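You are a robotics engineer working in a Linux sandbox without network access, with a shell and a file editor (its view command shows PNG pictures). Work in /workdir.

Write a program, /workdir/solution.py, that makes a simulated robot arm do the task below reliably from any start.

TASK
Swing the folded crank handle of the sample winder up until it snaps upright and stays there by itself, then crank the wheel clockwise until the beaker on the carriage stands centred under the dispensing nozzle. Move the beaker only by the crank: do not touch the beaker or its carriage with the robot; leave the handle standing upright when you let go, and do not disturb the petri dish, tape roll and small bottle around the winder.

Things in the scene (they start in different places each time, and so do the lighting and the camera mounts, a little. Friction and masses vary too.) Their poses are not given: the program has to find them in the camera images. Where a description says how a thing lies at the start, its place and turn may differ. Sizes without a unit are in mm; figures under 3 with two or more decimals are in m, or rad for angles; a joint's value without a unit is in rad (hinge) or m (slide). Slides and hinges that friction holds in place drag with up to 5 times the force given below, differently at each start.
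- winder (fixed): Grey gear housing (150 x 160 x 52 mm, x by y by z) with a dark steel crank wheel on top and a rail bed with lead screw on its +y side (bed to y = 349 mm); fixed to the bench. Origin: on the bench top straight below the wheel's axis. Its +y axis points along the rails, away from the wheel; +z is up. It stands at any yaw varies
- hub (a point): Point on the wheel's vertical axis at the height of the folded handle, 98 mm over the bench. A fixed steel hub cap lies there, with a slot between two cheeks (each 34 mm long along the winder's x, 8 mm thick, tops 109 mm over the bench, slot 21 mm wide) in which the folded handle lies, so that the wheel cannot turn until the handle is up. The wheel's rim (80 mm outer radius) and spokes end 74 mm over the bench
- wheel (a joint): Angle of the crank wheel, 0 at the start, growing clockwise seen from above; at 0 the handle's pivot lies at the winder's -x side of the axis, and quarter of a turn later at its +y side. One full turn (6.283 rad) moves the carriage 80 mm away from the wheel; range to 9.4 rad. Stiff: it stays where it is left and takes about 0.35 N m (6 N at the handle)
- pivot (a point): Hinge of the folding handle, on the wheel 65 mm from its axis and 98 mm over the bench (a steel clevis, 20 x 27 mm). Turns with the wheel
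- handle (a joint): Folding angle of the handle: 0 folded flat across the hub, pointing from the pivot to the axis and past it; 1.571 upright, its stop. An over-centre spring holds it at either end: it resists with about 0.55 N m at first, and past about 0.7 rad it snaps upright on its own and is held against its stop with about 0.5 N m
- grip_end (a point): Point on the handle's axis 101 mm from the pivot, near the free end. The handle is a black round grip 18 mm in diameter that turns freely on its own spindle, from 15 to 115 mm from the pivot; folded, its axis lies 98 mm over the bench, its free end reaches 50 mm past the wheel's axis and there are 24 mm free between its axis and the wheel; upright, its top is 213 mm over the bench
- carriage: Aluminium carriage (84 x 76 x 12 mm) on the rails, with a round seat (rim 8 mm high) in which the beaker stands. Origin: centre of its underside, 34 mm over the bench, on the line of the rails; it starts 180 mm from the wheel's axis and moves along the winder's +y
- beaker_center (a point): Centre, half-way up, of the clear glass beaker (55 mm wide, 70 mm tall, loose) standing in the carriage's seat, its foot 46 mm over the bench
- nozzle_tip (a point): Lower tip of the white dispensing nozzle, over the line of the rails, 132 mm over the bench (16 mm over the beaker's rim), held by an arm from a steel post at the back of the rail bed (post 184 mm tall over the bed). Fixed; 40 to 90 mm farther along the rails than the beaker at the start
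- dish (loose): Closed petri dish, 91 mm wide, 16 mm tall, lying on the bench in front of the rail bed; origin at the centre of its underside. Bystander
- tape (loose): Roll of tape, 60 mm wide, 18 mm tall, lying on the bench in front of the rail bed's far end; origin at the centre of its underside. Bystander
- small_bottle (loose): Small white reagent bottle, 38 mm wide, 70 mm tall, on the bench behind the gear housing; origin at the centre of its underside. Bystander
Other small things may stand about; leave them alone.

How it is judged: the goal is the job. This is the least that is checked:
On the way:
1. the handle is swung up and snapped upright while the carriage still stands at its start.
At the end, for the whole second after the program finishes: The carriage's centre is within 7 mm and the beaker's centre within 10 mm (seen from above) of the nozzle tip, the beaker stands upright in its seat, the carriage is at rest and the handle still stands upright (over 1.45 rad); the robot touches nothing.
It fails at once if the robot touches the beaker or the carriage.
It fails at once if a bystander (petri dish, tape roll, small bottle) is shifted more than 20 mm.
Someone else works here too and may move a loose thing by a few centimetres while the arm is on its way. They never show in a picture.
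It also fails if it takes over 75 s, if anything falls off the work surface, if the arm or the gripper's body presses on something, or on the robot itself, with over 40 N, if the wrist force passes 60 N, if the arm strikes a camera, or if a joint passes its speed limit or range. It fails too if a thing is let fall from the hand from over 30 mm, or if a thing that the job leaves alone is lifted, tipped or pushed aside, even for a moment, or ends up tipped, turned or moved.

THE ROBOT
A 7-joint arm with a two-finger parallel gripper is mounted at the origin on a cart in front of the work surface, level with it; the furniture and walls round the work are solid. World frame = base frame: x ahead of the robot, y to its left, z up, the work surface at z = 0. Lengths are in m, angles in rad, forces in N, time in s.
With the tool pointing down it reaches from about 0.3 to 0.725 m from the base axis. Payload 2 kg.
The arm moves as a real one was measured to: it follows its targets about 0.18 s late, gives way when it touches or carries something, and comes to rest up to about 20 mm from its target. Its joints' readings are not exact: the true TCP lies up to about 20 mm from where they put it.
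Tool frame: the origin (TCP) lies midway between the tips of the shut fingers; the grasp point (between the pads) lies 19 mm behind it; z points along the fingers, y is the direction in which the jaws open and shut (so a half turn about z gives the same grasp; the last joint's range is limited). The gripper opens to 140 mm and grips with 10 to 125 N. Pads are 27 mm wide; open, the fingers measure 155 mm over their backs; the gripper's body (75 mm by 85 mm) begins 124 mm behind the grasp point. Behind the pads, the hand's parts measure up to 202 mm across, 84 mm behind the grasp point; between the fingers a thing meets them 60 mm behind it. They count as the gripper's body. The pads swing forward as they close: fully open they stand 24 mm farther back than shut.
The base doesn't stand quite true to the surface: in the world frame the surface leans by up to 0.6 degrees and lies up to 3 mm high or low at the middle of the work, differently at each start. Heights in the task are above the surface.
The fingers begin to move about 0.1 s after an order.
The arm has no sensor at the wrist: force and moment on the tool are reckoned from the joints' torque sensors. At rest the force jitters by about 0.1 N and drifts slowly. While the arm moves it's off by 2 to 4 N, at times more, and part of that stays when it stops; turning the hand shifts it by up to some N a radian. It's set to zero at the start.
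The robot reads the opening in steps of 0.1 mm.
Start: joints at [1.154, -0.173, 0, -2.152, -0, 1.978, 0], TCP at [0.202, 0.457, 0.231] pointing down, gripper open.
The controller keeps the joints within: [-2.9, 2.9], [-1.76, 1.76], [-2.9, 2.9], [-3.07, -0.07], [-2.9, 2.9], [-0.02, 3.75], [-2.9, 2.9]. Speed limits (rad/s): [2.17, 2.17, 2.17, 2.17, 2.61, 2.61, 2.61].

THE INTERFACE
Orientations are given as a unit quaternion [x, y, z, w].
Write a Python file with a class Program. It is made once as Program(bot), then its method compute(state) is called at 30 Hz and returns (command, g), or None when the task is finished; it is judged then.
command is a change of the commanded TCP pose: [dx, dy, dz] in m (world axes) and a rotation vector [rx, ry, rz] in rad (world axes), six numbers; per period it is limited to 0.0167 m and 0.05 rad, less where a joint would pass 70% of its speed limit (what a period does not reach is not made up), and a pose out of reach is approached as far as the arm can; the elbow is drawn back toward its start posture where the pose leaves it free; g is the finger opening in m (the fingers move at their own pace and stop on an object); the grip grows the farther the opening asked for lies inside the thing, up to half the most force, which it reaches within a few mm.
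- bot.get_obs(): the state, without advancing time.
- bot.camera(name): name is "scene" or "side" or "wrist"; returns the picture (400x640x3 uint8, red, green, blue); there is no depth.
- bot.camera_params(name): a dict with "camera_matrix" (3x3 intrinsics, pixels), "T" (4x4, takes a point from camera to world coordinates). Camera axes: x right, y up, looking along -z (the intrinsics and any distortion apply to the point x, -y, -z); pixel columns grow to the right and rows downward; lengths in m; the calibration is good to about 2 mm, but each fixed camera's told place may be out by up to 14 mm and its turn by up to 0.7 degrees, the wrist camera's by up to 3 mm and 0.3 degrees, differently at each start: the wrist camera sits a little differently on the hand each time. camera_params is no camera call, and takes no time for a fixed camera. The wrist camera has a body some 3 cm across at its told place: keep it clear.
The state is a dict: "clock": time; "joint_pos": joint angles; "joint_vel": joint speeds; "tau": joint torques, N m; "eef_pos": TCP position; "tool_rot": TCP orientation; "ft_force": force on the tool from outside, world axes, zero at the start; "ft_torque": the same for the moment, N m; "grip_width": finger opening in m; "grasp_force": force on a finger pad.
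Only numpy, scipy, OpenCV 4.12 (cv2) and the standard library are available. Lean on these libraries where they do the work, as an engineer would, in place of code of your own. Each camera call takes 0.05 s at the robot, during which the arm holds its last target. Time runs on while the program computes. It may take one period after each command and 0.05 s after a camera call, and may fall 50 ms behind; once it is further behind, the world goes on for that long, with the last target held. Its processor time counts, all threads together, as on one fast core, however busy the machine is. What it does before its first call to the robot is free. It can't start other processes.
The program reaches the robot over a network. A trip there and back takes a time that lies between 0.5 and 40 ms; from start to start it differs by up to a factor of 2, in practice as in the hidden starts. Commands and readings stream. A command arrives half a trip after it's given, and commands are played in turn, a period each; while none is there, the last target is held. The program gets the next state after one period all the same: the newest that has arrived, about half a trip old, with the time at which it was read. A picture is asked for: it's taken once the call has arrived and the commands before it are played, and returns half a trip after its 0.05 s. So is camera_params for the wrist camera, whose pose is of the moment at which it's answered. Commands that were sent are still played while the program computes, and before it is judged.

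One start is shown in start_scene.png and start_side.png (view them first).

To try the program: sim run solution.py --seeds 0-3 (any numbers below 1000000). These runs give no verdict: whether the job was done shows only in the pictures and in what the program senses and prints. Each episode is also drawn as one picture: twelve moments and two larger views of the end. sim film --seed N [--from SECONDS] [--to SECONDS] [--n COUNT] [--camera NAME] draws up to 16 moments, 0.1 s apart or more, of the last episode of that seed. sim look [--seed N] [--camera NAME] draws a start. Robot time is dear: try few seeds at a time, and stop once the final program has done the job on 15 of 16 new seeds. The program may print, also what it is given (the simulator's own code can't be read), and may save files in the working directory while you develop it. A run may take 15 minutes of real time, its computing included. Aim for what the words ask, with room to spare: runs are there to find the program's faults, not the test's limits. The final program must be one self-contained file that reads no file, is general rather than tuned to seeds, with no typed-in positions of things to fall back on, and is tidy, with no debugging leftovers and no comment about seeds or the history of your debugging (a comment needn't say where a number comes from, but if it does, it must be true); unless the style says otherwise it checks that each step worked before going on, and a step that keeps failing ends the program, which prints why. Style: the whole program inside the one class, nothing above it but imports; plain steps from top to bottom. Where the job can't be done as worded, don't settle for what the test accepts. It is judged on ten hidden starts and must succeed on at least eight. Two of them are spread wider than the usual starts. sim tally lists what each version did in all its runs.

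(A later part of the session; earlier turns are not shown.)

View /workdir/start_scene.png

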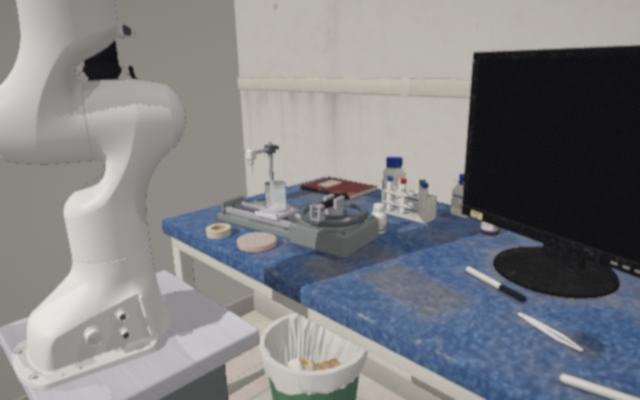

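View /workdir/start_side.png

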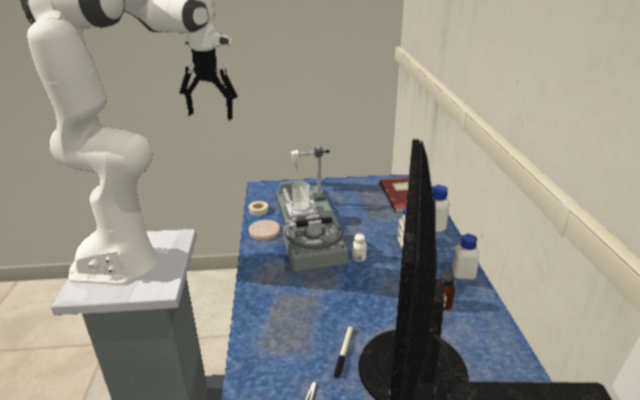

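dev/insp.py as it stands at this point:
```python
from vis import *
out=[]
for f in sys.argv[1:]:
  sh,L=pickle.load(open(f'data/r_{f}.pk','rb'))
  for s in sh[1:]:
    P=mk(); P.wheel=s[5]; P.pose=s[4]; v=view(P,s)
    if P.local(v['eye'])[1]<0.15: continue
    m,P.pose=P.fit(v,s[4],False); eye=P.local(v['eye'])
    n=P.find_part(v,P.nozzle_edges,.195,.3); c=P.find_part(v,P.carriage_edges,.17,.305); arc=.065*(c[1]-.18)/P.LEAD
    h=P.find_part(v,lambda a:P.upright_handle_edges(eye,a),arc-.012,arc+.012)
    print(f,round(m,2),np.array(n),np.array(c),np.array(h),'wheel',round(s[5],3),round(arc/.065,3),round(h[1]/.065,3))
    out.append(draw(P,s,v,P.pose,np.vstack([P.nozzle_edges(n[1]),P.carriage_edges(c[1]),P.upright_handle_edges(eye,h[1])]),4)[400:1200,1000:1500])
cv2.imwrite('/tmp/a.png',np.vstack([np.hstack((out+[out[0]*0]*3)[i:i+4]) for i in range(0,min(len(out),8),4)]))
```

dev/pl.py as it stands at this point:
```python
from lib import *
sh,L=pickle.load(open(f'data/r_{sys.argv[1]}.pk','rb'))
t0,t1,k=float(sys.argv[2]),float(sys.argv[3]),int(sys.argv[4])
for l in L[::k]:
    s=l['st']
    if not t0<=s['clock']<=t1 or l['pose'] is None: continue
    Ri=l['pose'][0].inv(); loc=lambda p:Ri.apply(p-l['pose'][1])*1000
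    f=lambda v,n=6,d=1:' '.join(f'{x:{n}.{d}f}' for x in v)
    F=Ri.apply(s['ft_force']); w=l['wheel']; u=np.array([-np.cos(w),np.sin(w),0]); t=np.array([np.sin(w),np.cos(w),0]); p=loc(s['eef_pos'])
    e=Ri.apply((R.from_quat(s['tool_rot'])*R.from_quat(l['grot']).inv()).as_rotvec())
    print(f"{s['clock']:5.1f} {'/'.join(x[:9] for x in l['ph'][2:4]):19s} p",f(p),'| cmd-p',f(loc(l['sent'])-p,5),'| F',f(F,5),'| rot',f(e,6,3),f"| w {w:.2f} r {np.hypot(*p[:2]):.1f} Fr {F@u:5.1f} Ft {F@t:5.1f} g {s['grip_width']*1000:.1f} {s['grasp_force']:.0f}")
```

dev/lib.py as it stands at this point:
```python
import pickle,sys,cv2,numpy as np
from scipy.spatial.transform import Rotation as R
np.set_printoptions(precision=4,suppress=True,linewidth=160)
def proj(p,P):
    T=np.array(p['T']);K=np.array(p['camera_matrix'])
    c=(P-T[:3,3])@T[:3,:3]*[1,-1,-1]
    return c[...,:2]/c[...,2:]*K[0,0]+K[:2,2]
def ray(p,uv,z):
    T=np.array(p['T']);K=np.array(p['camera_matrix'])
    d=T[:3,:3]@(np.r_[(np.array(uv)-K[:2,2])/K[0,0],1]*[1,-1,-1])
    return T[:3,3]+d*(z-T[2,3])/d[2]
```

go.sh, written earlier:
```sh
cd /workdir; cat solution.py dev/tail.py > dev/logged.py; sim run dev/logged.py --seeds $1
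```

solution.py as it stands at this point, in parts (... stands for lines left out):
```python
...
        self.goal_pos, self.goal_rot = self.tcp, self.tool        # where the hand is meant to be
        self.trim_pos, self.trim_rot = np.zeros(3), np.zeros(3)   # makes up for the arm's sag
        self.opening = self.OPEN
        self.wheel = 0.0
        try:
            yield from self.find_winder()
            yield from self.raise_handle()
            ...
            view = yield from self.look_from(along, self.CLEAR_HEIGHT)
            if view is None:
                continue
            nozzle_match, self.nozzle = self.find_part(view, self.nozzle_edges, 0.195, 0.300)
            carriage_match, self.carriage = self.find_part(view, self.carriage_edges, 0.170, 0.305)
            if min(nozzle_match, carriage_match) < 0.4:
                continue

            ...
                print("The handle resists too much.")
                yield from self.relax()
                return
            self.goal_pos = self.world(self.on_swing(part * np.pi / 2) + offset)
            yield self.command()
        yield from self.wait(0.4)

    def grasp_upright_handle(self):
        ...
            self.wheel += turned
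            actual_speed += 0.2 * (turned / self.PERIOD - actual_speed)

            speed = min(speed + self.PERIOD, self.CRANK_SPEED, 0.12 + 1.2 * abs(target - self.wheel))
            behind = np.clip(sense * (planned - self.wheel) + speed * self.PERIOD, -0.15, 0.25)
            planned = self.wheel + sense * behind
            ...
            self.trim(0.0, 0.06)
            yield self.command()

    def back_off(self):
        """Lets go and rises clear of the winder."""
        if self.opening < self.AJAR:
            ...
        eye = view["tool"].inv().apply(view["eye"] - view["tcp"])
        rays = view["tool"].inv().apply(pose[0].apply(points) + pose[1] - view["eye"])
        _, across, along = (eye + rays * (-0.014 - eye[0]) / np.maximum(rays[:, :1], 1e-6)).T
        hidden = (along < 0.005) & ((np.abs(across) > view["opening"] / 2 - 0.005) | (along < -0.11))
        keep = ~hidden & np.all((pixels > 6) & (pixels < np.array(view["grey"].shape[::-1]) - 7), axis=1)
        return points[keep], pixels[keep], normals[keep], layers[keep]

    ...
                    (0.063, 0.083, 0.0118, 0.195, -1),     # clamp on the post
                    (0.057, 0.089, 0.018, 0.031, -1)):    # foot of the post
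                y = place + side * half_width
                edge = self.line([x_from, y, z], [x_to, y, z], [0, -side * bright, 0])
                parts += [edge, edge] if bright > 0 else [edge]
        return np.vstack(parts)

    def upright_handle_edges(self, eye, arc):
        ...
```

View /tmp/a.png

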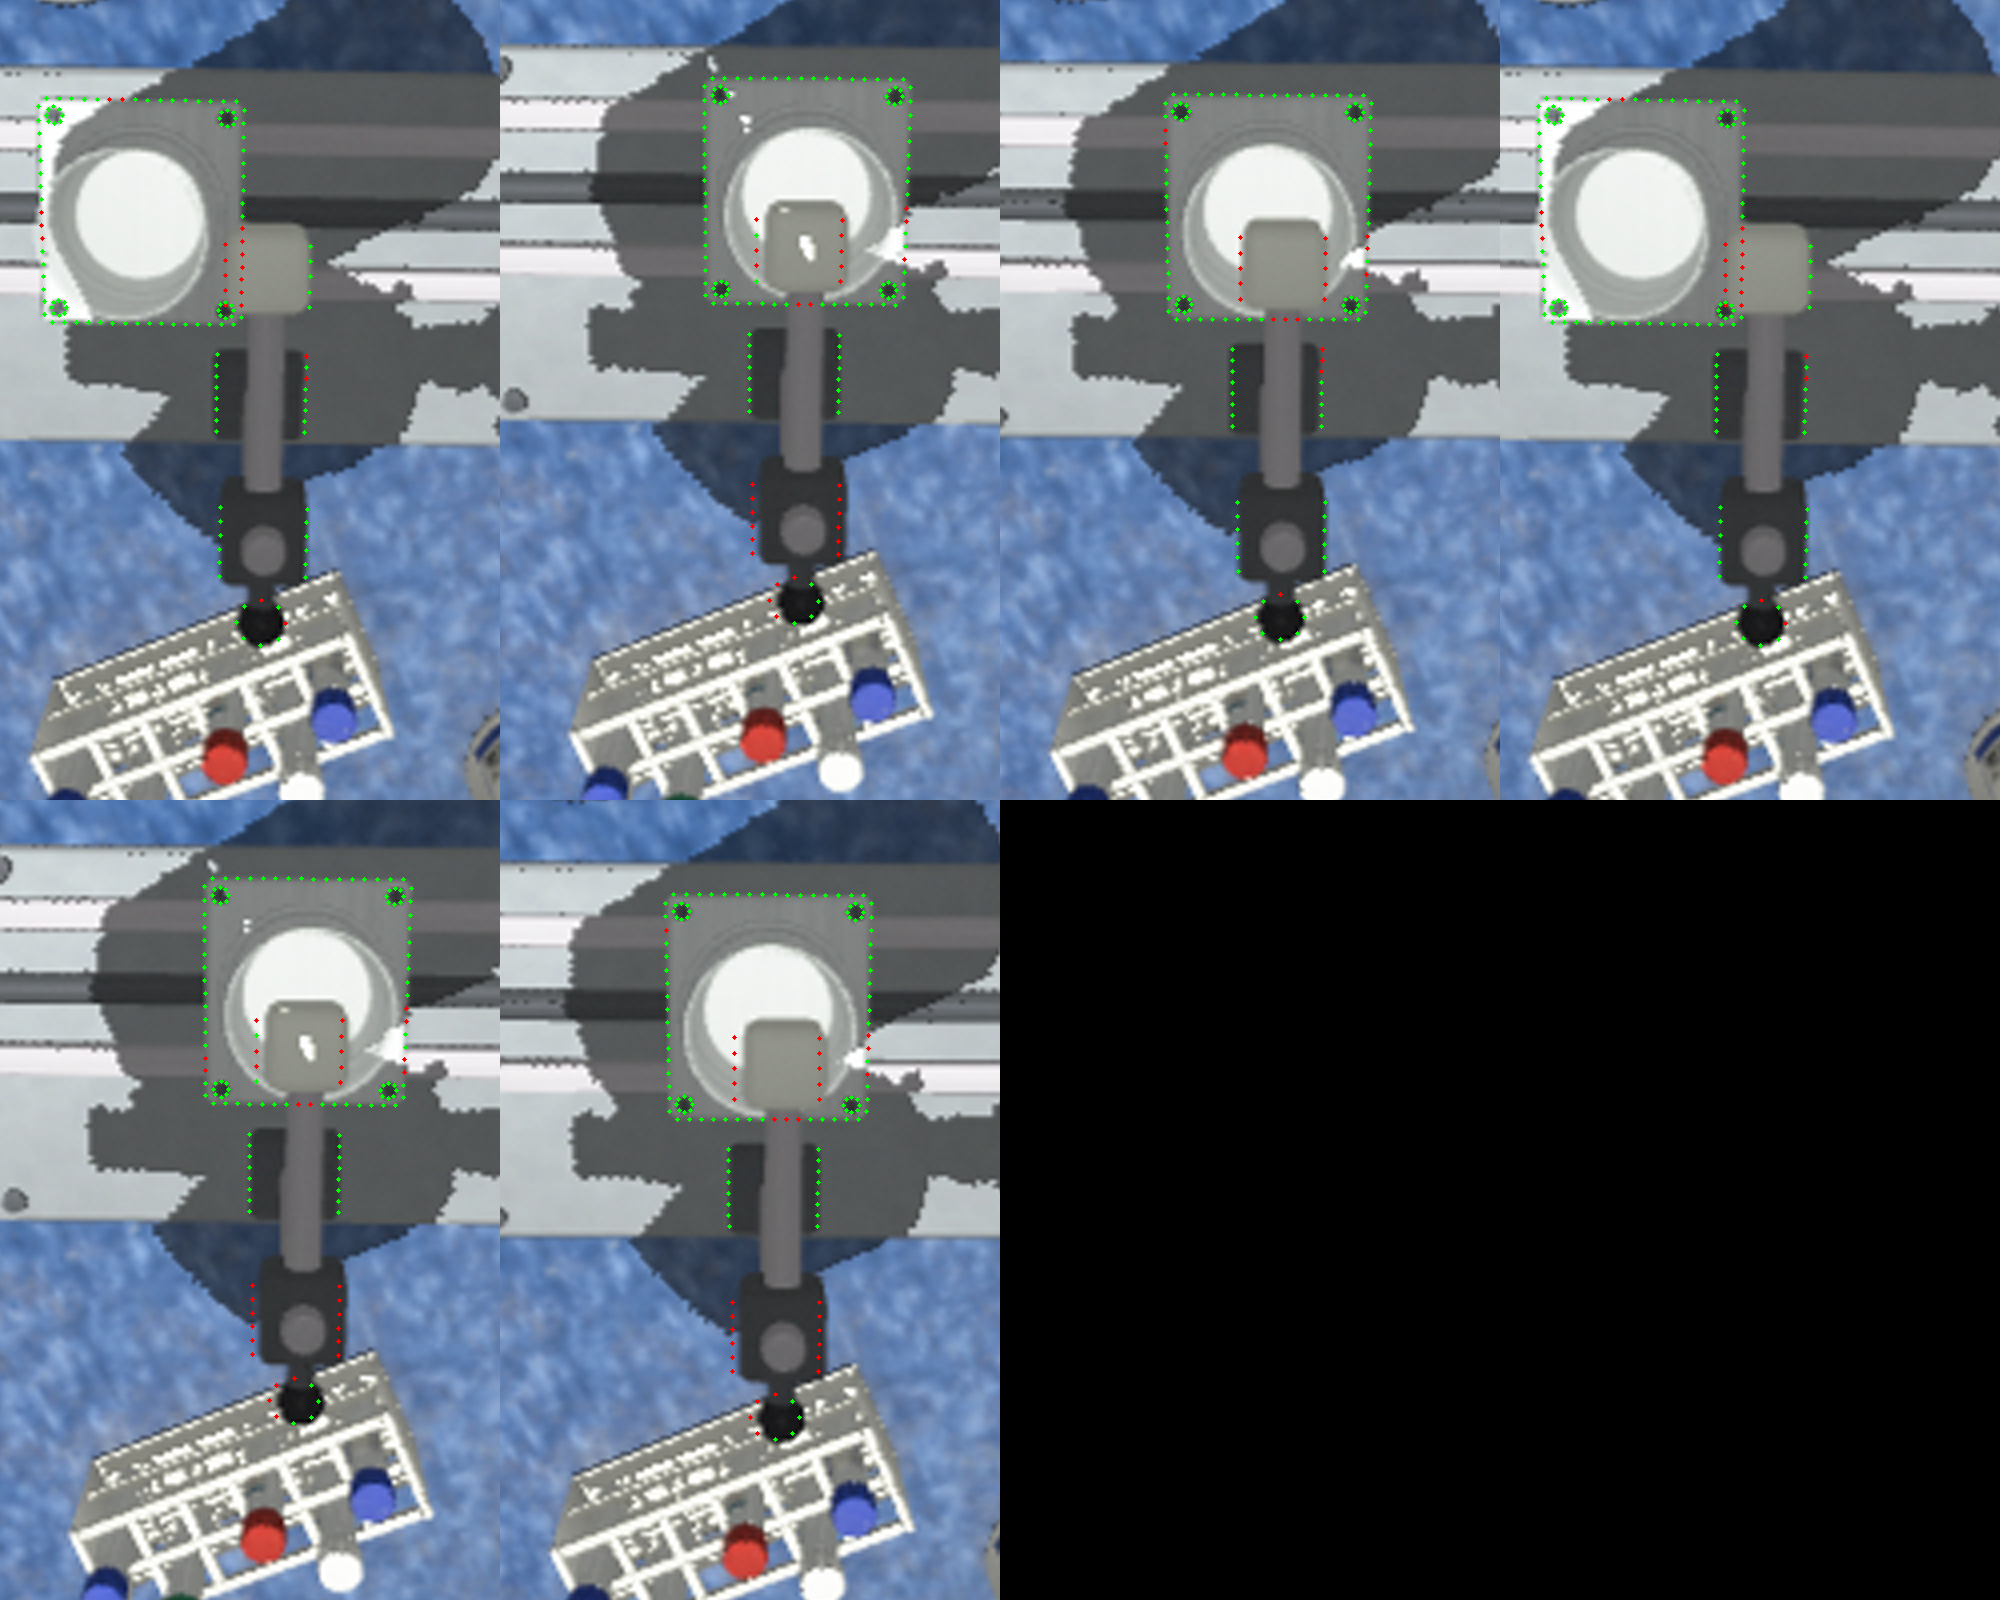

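```bash
cd /workdir; python3 - <<'E'
s=open('solution.py').read()
def rep(x,y):
    global s
    assert s.count(x)==1,x; s=s.replace(x,y)
rep("""        hidden = (along < 0.005) & ((np.abs(across) > view["opening"] / 2 - 0.005) | (along < -0.11))
""","""        inner = np.where(along < -0.11, 0.0, view["opening"] / 2 - 0.005)
        hidden = (along < 0.005) & (np.abs(across) >= inner) & (np.abs(across) < 0.125)
""")
rep("""                edge = self.line([x_from, y, z], [x_to, y, z], [0, -side * bright, 0])
                parts += [edge, edge] if bright > 0 else [edge]
""","""                parts.append(self.line([x_from, y, z], [x_to, y, z], [0, -side * bright, 0]))
""")
rep("""            nozzle_match, self.nozzle = self.find_part(view, self.nozzle_edges, 0.195, 0.300)
""","""            nozzle_match, nozzle = self.find_part(view, self.nozzle_edges, 0.195, 0.300)
            if nozzle_match > self.nozzle_match:   # it is fixed, so the clearest sight of it counts
                self.nozzle_match, self.nozzle = nozzle_match, nozzle
""")
rep("if min(nozzle_match, carriage_match) < 0.4:","if min(self.nozzle_match, carriage_match) < 0.45:")
rep("        self.wheel = 0.0\n","        self.wheel, self.nozzle_match = 0.0, 0.0\n")
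rep("""            self.goal_pos = self.world(self.on_swing(part * np.pi / 2) + offset)
""","""            self.goal_pos = self.world(self.on_swing(part * np.pi / 2) + offset)
            self.trim(0.0, 0.03)
""")
a=s.index("            speed = min(speed + self.PERIOD"); b=s.index("    def back_off")
s=s[:a]+'''            # The planned angle runs on to the target, but waits for a wheel that falls behind.
            speed = min(speed + 0.6 * self.PERIOD, self.CRANK_SPEED, 1.2 * (sense * (target - planned) + 0.1))
            behind = min(sense * (planned - self.wheel) + speed * self.PERIOD, 0.25)
            planned = self.wheel + sense * behind
            push = np.clip(push + 1.2 * self.PERIOD * behind * self.CRANK_RADIUS, 0.0, 0.09)
            lean = (self.unloaded_force - self.force) @ self.pose[0].apply(self.outward(self.wheel))
            give = np.clip(give + 0.002 * self.PERIOD * (self.LEAN_FORCE - lean), -0.03, 0.03)

            ahead = self.wheel + actual_speed * self.LAG
            lead = push + self.CRANK_RADIUS * (sense * (planned - ahead) + speed * self.LAG)
            self.goal_pos = self.world(centre + (self.CRANK_RADIUS + give) * self.outward(ahead)
                                       + lead * self.outward(ahead + sense * np.pi / 2))
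            self.trim(0.0, 0.03)
            yield self.command()
        yield from self.relax()

    def relax(self):
        """Takes the load off the handle, so that the arm does not spring away on release."""
        for _ in range(27):
            self.goal_pos = self.goal_pos + self.capped(0.2 * (self.tcp - self.goal_pos), 0.006)
            self.trim(0.0, 0.05)
            yield self.command()

'''+s[b:]
open('solution.py','w').write(s)
E
python3 dev/insp.py 213774 s4; sh dev/go.sh 5-8 | grep -v " look "
```

```text
213774 0.87 [0.9783 0.227 ] [0.898  0.1808] [0.85   0.0041] wheel 0.0 0.059 0.063
213774 0.92 [0.6739 0.226 ] [0.9592 0.2293] [0.825  0.2472] wheel 3.676 3.868 3.803
213774 0.92 [0.7609 0.227 ] [0.949 0.223] [0.675  0.2148] wheel 3.566 3.377 3.304
s4 0.87 [0.9783 0.227 ] [0.898  0.1808] [0.85   0.0041] wheel 0.0 0.059 0.063
s4 0.92 [0.6522 0.226 ] [0.949  0.2293] [0.85   0.2479] wheel 3.686 3.868 3.814
s4 0.92 [0.7609 0.227 ] [0.9388 0.2233] [0.75   0.2155] wheel 3.567 3.397 3.316
seed 5: ran (41.74 s, 0.86 s of it while the program computed)
  peaks (forces smoothed over 0.04 s; joint_speed as a share of its limit): {'wrist_N': 13.5, 'joint_speed': 0.33}
  printed:
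    Winder at [ 0.562  0.076 -0.001], yaw 0.34, match 0.92.
    Nozzle at 270.5 mm, carriage at 179.8 mm, handle upright (matches 0.91, 0.98, 0.85).
    Nozzle at 270.5 mm, carriage at 272.0 mm, handle upright (matches 0.85, 0.93, 1.00).
    Done after 40.1 s.
    log 203950
seed 6: ran (37.67 s, 0.72 s of it while the program computed)
  peaks (forces smoothed over 0.04 s; joint_speed as a share of its limit): {'wrist_N': 12.29, 'joint_speed': 0.33}
  printed:
    Winder at [ 0.515 -0.079  0.01 ], yaw -0.23, match 0.94.
    Nozzle at 227.5 mm, carriage at 181.0 mm, handle upright (matches 0.80, 0.93, 0.97).
    Nozzle at 227.5 mm, carriage at 226.5 mm, handle upright (matches 0.80, 0.97, 0.60).
    Done after 36.1 s.
    log 192076
seed 7: ran (39.32 s, 0.88 s of it while the program computed)
  peaks (forces smoothed over 0.04 s; joint_speed as a share of its limit): {'wrist_N': 12.06, 'joint_speed': 0.35}
  printed:
    Winder at [0.582 0.077 0.004], yaw 0.10, match 0.92.
    Nozzle at 244.8 mm, carriage at 180.8 mm, handle upright (matches 0.98, 0.96, 0.93).
    Nozzle at 244.8 mm, carriage at 243.5 mm, handle upright (matches 0.74, 0.95, 0.75).
    Done after 37.7 s.
    log 232635
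seed 8: stopped at 35.46 s: the arm or the gripper's body pressed on something with over 40 N (gripper body/arm wrist3 on monitor_c3) (35.46 s, 0.7 s of it while the program computed)
  peaks (forces smoothed over 0.04 s; joint_speed as a share of its limit): {'wrist_N': 45.85, 'joint_speed': 0.38}
  printed:
    Winder at [ 0.635 -0.123  0.002], yaw 0.19, match 0.92.
    Nozzle at 245.3 mm, carriage at 180.3 mm, handle upright (matches 0.80, 0.98, 0.82).
seed 5 drawn, picture: /workdir/pics/film_12_5.png
seed 6 drawn, picture: /workdir/pics/film_12_6.png
seed 7 drawn, picture: /workdir/pics/film_12_7.png
seed 8 drawn, picture: /workdir/pics/film_12_8.png
4 run
```

View /workdir/pics/film_12_8.png

```bash
cd /workdir; python3 dev/pl.py 203950 24 37 8; sim film --seed 8 --from 26 --to 35.4 --n 8 --camera side;  sim film --seed 8 --from 26 --to 35.4 --n 8 --camera scene
```

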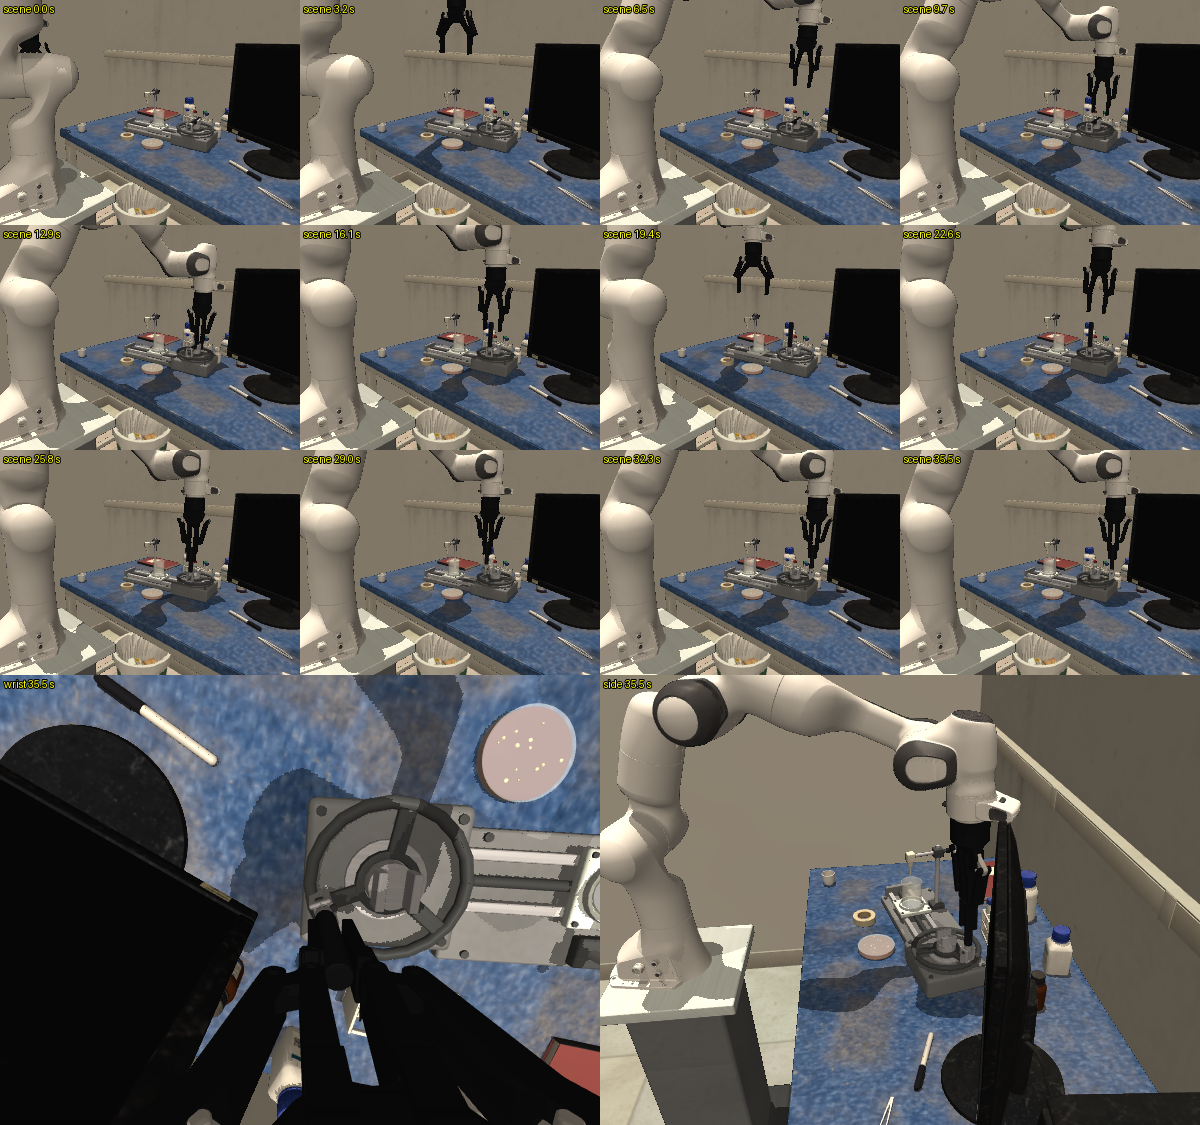

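```text
 24.1 grasp_upr/set_openi p  -67.2    4.7  160.2 | cmd-p   6.4  -5.9  -0.1 | F   0.3  -2.8   0.2 | rot  0.001 -0.003 -0.001 | w 0.06 r 67.3 Fr  -0.4 Ft  -2.8 g 31.6 0
 24.4 crank               p  -66.7    3.3  160.4 | cmd-p   3.5  -4.5   0.1 | F  -1.8  -2.6   3.7 | rot -0.003 -0.004  0.002 | w 0.06 r 66.8 Fr   1.6 Ft  -2.7 g 16.6 63
 24.6 crank               p  -66.7    3.3  160.4 | cmd-p   0.9   0.4   0.1 | F  -2.0  -2.6   3.7 | rot -0.003 -0.004  0.002 | w 0.06 r 66.8 Fr   1.8 Ft  -2.7 g 16.6 63
 24.9 crank               p  -66.6    3.6  160.5 | cmd-p  -1.5   8.9   0.1 | F  -2.3  -5.3   3.3 | rot -0.004 -0.004  0.003 | w 0.07 r 66.7 Fr   1.9 Ft  -5.4 g 16.6 63
 25.2 crank               p  -66.7    4.4  160.5 | cmd-p  -2.5  21.8   0.1 | F  -0.6  -9.1   2.8 | rot -0.008 -0.003  0.009 | w 0.08 r 66.9 Fr  -0.1 Ft  -9.1 g 16.6 63
 25.4 crank               p  -65.9   13.3  160.6 | cmd-p   5.0  31.4  -0.1 | F  -0.8  -8.4   2.9 | rot -0.010 -0.003  0.021 | w 0.22 r 67.2 Fr  -1.0 Ft  -8.4 g 16.6 63
 25.7 crank               p  -61.4   29.9  160.9 | cmd-p  17.4  29.0  -0.3 | F   3.4  -8.3   0.8 | rot -0.013 -0.006  0.019 | w 0.48 r 68.3 Fr  -6.8 Ft  -5.8 g 16.6 62
 26.0 crank               p  -52.5   43.9  161.1 | cmd-p  24.5  24.0  -0.5 | F  -1.3  -6.8   3.0 | rot -0.014 -0.010  0.016 | w 0.72 r 68.4 Fr  -3.5 Ft  -5.9 g 16.6 63
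 26.2 crank               p  -40.8   55.3  161.2 | cmd-p  28.9  18.3  -0.6 | F  -2.7  -4.9   2.9 | rot -0.013 -0.007  0.015 | w 0.96 r 68.7 Fr  -2.5 Ft  -5.0 g 16.6 63
 26.5 crank               p  -26.6   63.5  161.2 | cmd-p  30.7  12.7  -0.6 | F  -3.4  -3.0   4.2 | rot -0.010 -0.003  0.014 | w 1.20 r 68.9 Fr  -1.6 Ft  -4.2 g 16.6 63
 26.8 crank               p  -11.0   67.9  161.1 | cmd-p  30.5   8.3  -0.5 | F  -4.7  -1.1   3.9 | rot -0.007 -0.001  0.013 | w 1.44 r 68.8 Fr  -0.5 Ft  -4.8 g 16.6 63
 27.0 crank               p    4.2   68.6  160.9 | cmd-p  29.8   5.3  -0.3 | F  -4.3  -2.9   2.6 | rot -0.005  0.000  0.010 | w 1.66 r 68.7 Fr  -3.3 Ft  -4.0 g 16.6 63
 27.3 crank               p   17.7   66.1  160.7 | cmd-p  29.0   1.7  -0.1 | F  -6.2  -3.6   3.5 | rot -0.003  0.003  0.007 | w 1.85 r 68.4 Fr  -5.2 Ft  -4.9 g 16.6 63
 27.6 crank               p   29.2   61.3  160.5 | cmd-p  28.8  -1.4   0.1 | F  -5.4  -2.6   3.0 | rot -0.003  0.005 -0.000 | w 2.03 r 67.9 Fr  -4.7 Ft  -3.7 g 16.6 63
 27.8 crank               p   39.0   54.9  160.3 | cmd-p  28.7  -5.1   0.3 | F  -7.2  -2.7   2.8 | rot -0.003  0.008 -0.010 | w 2.20 r 67.4 Fr  -6.4 Ft  -4.2 g 16.6 63
 28.1 crank               p   47.3   47.2  160.1 | cmd-p  28.2  -9.4   0.5 | F  -7.1  -1.8   3.5 | rot -0.004  0.010 -0.020 | w 2.37 r 66.8 Fr  -6.3 Ft  -3.7 g 16.6 63
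 28.4 crank               p   54.1   37.8  159.9 | cmd-p  27.1 -13.9   0.7 | F  -6.9   0.3   3.0 | rot -0.003  0.011 -0.018 | w 2.54 r 66.0 Fr  -5.5 Ft  -4.2 g 16.6 63
 28.6 crank               p   59.5   26.9  159.6 | cmd-p  24.8 -17.9   0.9 | F  -7.6   2.5   4.7 | rot  0.001  0.011 -0.012 | w 2.72 r 65.3 Fr  -5.9 Ft  -5.4 g 16.6 63
 28.9 crank               p   62.7   15.4  159.4 | cmd-p  21.4 -21.6   1.2 | F  -7.5   3.1   3.8 | rot  0.004  0.010 -0.007 | w 2.90 r 64.6 Fr  -6.5 Ft  -4.8 g 16.6 63
 29.2 crank               p   63.8    4.1  159.2 | cmd-p  17.3 -25.0   1.4 | F  -5.8   3.3   3.2 | rot  0.007  0.008 -0.004 | w 3.07 r 64.0 Fr  -5.5 Ft  -3.8 g 16.6 63
 29.4 crank               p   63.0   -6.8  159.0 | cmd-p  13.1 -28.2   1.6 | F  -4.3   5.2   2.3 | rot  0.010  0.006 -0.001 | w 3.23 r 63.4 Fr  -4.8 Ft  -4.8 g 16.6 63
 29.7 crank               p   60.7  -18.1  158.9 | cmd-p   6.7 -29.9   1.7 | F  -6.7   6.4   3.5 | rot  0.012  0.006  0.000 | w 3.41 r 63.4 Fr  -8.2 Ft  -4.4 g 16.6 64
 30.0 crank               p   57.1  -27.5  158.6 | cmd-p  -2.3 -30.2   1.9 | F  -7.1   7.2   6.9 | rot  0.015  0.009  0.002 | w 3.57 r 63.4 Fr  -9.4 Ft  -3.6 g 16.6 64
 30.2 crank               p   51.0  -36.8  158.5 | cmd-p  -9.6 -29.2   2.1 | F  -0.9   7.5   2.6 | rot  0.015  0.011  0.002 | w 3.74 r 62.9 Fr  -5.0 Ft  -5.7 g 16.6 64
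 30.5 crank               p   43.3  -45.5  158.4 | cmd-p -16.0 -26.5   2.1 | F   3.3   7.1   2.5 | rot  0.013  0.003  0.001 | w 3.92 r 62.8 Fr  -2.7 Ft  -7.3 g 16.6 64
 30.8 crank               p   33.7  -53.0  158.4 | cmd-p -21.3 -21.9   2.2 | F   4.3   6.5   1.2 | rot  0.010 -0.006 -0.001 | w 4.11 r 62.8 Fr  -2.9 Ft  -7.2 g 16.6 63
 31.0 crank               p   23.0  -58.5  158.4 | cmd-p -25.3 -16.7   2.1 | F   7.5   4.5   0.6 | rot  0.008 -0.012 -0.003 | w 4.31 r 62.8 Fr  -1.1 Ft  -8.6 g 16.6 63
 31.3 crank               p   11.4  -62.0  158.5 | cmd-p -28.0 -10.7   2.1 | F   6.2   1.6   2.0 | rot  0.007 -0.016 -0.006 | w 4.50 r 63.0 Fr  -0.3 Ft  -6.4 g 16.6 63
 31.6 crank               p   -0.9  -63.3  158.6 | cmd-p -29.0  -4.5   2.0 | F   6.1  -1.3   0.7 | rot  0.004 -0.018 -0.008 | w 4.70 r 63.3 Fr   1.4 Ft  -6.1 g 16.6 63
 31.8 crank               p  -13.4  -62.2  158.7 | cmd-p -28.5   1.5   1.8 | F   7.4  -2.7   0.7 | rot  0.000 -0.016 -0.008 | w 4.90 r 63.7 Fr   1.3 Ft  -7.7 g 16.6 63
 32.1 crank               p  -25.5  -58.9  158.9 | cmd-p -26.4   7.5   1.7 | F   7.5  -3.5  -0.1 | rot -0.001 -0.014 -0.006 | w 5.10 r 64.2 Fr   0.4 Ft  -8.2 g 16.6 63
 32.4 crank               p  -36.4  -53.5  159.1 | cmd-p -23.7  12.9   1.5 | F   6.9  -5.2  -0.7 | rot -0.002 -0.012  0.001 | w 5.29 r 64.7 Fr   0.6 Ft  -8.6 g 16.6 63
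 32.6 crank               p  -45.9  -46.3  159.3 | cmd-p -20.4  17.7   1.2 | F   5.7  -5.7   0.1 | rot -0.003 -0.009  0.011 | w 5.48 r 65.2 Fr   0.2 Ft  -8.0 g 16.6 63
 32.9 crank               p  -53.8  -37.5  159.6 | cmd-p -16.4  22.0   1.0 | F   6.3  -7.5  -1.4 | rot -0.003 -0.006  0.017 | w 5.67 r 65.6 Fr  -0.8 Ft  -9.7 g 16.6 63
 33.2 crank               p  -60.0  -27.3  159.9 | cmd-p -11.4  25.6   0.7 | F   5.5  -8.7   0.6 | rot -0.005 -0.003  0.013 | w 5.85 r 65.9 Fr  -1.3 Ft -10.2 g 16.6 63
 33.4 crank               p  -64.2  -16.0  160.1 | cmd-p  -5.9  28.1   0.5 | F   2.0  -8.2   0.7 | rot -0.007 -0.000  0.008 | w 6.04 r 66.2 Fr  -0.0 Ft  -8.4 g 16.6 63
 33.7 crank               p  -66.4   -3.6  160.4 | cmd-p  -1.4  29.4   0.2 | F  -1.7  -9.4   2.0 | rot -0.008  0.001  0.005 | w 6.24 r 66.5 Fr   2.1 Ft  -9.3 g 16.6 63
 34.0 crank               p  -66.1   10.2  160.6 | cmd-p   4.2  28.6  -0.0 | F  -1.9  -7.5   5.6 | rot -0.009  0.001  0.005 | w 6.45 r 66.8 Fr   0.7 Ft  -7.7 g 16.6 63
 34.2 crank               p  -63.3   24.6  160.8 | cmd-p   9.8  25.5  -0.2 | F   2.7  -7.2   3.0 | rot -0.010  0.001  0.006 | w 6.67 r 68.0 Fr  -5.2 Ft  -5.6 g 16.6 63
 34.5 crank               p  -58.9   34.4  161.0 | cmd-p  14.1  23.0  -0.4 | F   0.1  -7.9   1.9 | rot -0.011 -0.002  0.004 | w 6.83 r 68.2 Fr  -4.2 Ft  -6.6 g 16.6 63
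 34.8 crank               p  -53.5   42.5  161.1 | cmd-p  14.6  19.5  -0.5 | F  -2.8  -5.7   2.7 | rot -0.010 -0.004  0.004 | w 6.98 r 68.4 Fr  -1.5 Ft  -6.2 g 16.6 63
 35.0 crank               p  -48.6   48.3  161.1 | cmd-p  13.1  17.2  -0.5 | F  -2.5  -4.7   3.8 | rot -0.009 -0.005  0.005 | w 7.09 r 68.5 Fr  -1.7 Ft  -5.1 g 16.6 63
 35.3 crank               p  -45.2   51.8  161.1 | cmd-p  11.4  16.2  -0.5 | F  -2.4  -5.8   2.8 | rot -0.008 -0.004  0.005 | w 7.16 r 68.7 Fr  -2.9 Ft  -5.5 g 16.6 63
 35.6 crank/relax         p  -43.3   53.2  161.1 | cmd-p   5.2  -0.9  -0.0 | F  -2.0  -2.4   3.5 | rot -0.008 -0.004  0.004 | w 7.17 r 68.6 Fr  -0.6 Ft  -3.1 g 16.6 63
 35.8 crank/relax         p  -43.5   52.7  161.1 | cmd-p   4.4  -4.3   0.1 | F  -1.3   1.3   2.9 | rot  0.000 -0.004 -0.007 | w 7.17 r 68.3 Fr   1.8 Ft  -0.2 g 16.6 63
 36.1 crank/relax         p  -43.5   52.6  161.1 | cmd-p   4.2  -5.0   0.1 | F  -0.7   2.2   2.8 | rot  0.002 -0.004 -0.009 | w 7.17 r 68.3 Fr   2.2 Ft   0.9 g 16.6 63
 36.4 back_off/set_openi  p  -43.5   52.6  161.1 | cmd-p   4.2  -5.1   0.1 | F  -0.5   2.2   2.9 | rot  0.003 -0.004 -0.010 | w 7.17 r 68.3 Fr   2.0 Ft   1.0 g 16.6 63
 36.6 back_off/set_openi  p  -43.0   48.2  159.0 | cmd-p   3.6  -0.6   2.2 | F   2.1  -1.5  -0.9 | rot  0.004 -0.001 -0.018 | w 7.17 r 64.6 Fr  -2.5 Ft   0.7 g 56.0 0
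 36.9 back_off/move       p  -42.3   47.3  158.3 | cmd-p   3.2  -0.2  11.3 | F   1.4  -1.7  -0.4 | rot  0.004  0.000 -0.019 | w 7.17 r 63.5 Fr  -2.3 Ft   0.0 g 56.0 0
picture: /workdir/pics/part_0_8.png
picture: /workdir/pics/part_1_8.png
```

View /workdir/pics/part_0_8.png

View /workdir/pics/part_1_8.png

```bash
cd /workdir; cat > dev/mon.py <<'E'
from lib import *
import glob
sh=pickle.load(open('data/e1_448186.pk','rb'))[0]
cv2.imwrite('/tmp/a.png',np.vstack([cv2.resize(s[1][:,:,::-1],None,fx=2,fy=2) for s in sh[:2]]))
# bench-plane overlay of first wrist views
out=[]
for f in sorted(glob.glob('data/r_*.pk')):
    s=pickle.load(open(f,'rb'))[0][0]
    g=np.mgrid[0.95:0.35:-0.0015,0.1:-0.6:-0.0015]; P=np.dstack([g[0],g[1],0*g[0]+0.08])
    uv=proj(s[2],P).astype(np.float32); out.append(cv2.remap(s[1][:,:,::-1],uv[...,0],uv[...,1],1))
out+= [out[0]*0]*3
cv2.imwrite('/tmp/b.png',np.vstack([np.hstack(out[i:i+3]) for i in (0,3)]))
E
python3 dev/mon.py
```

View /tmp/a.png

View /tmp/b.png

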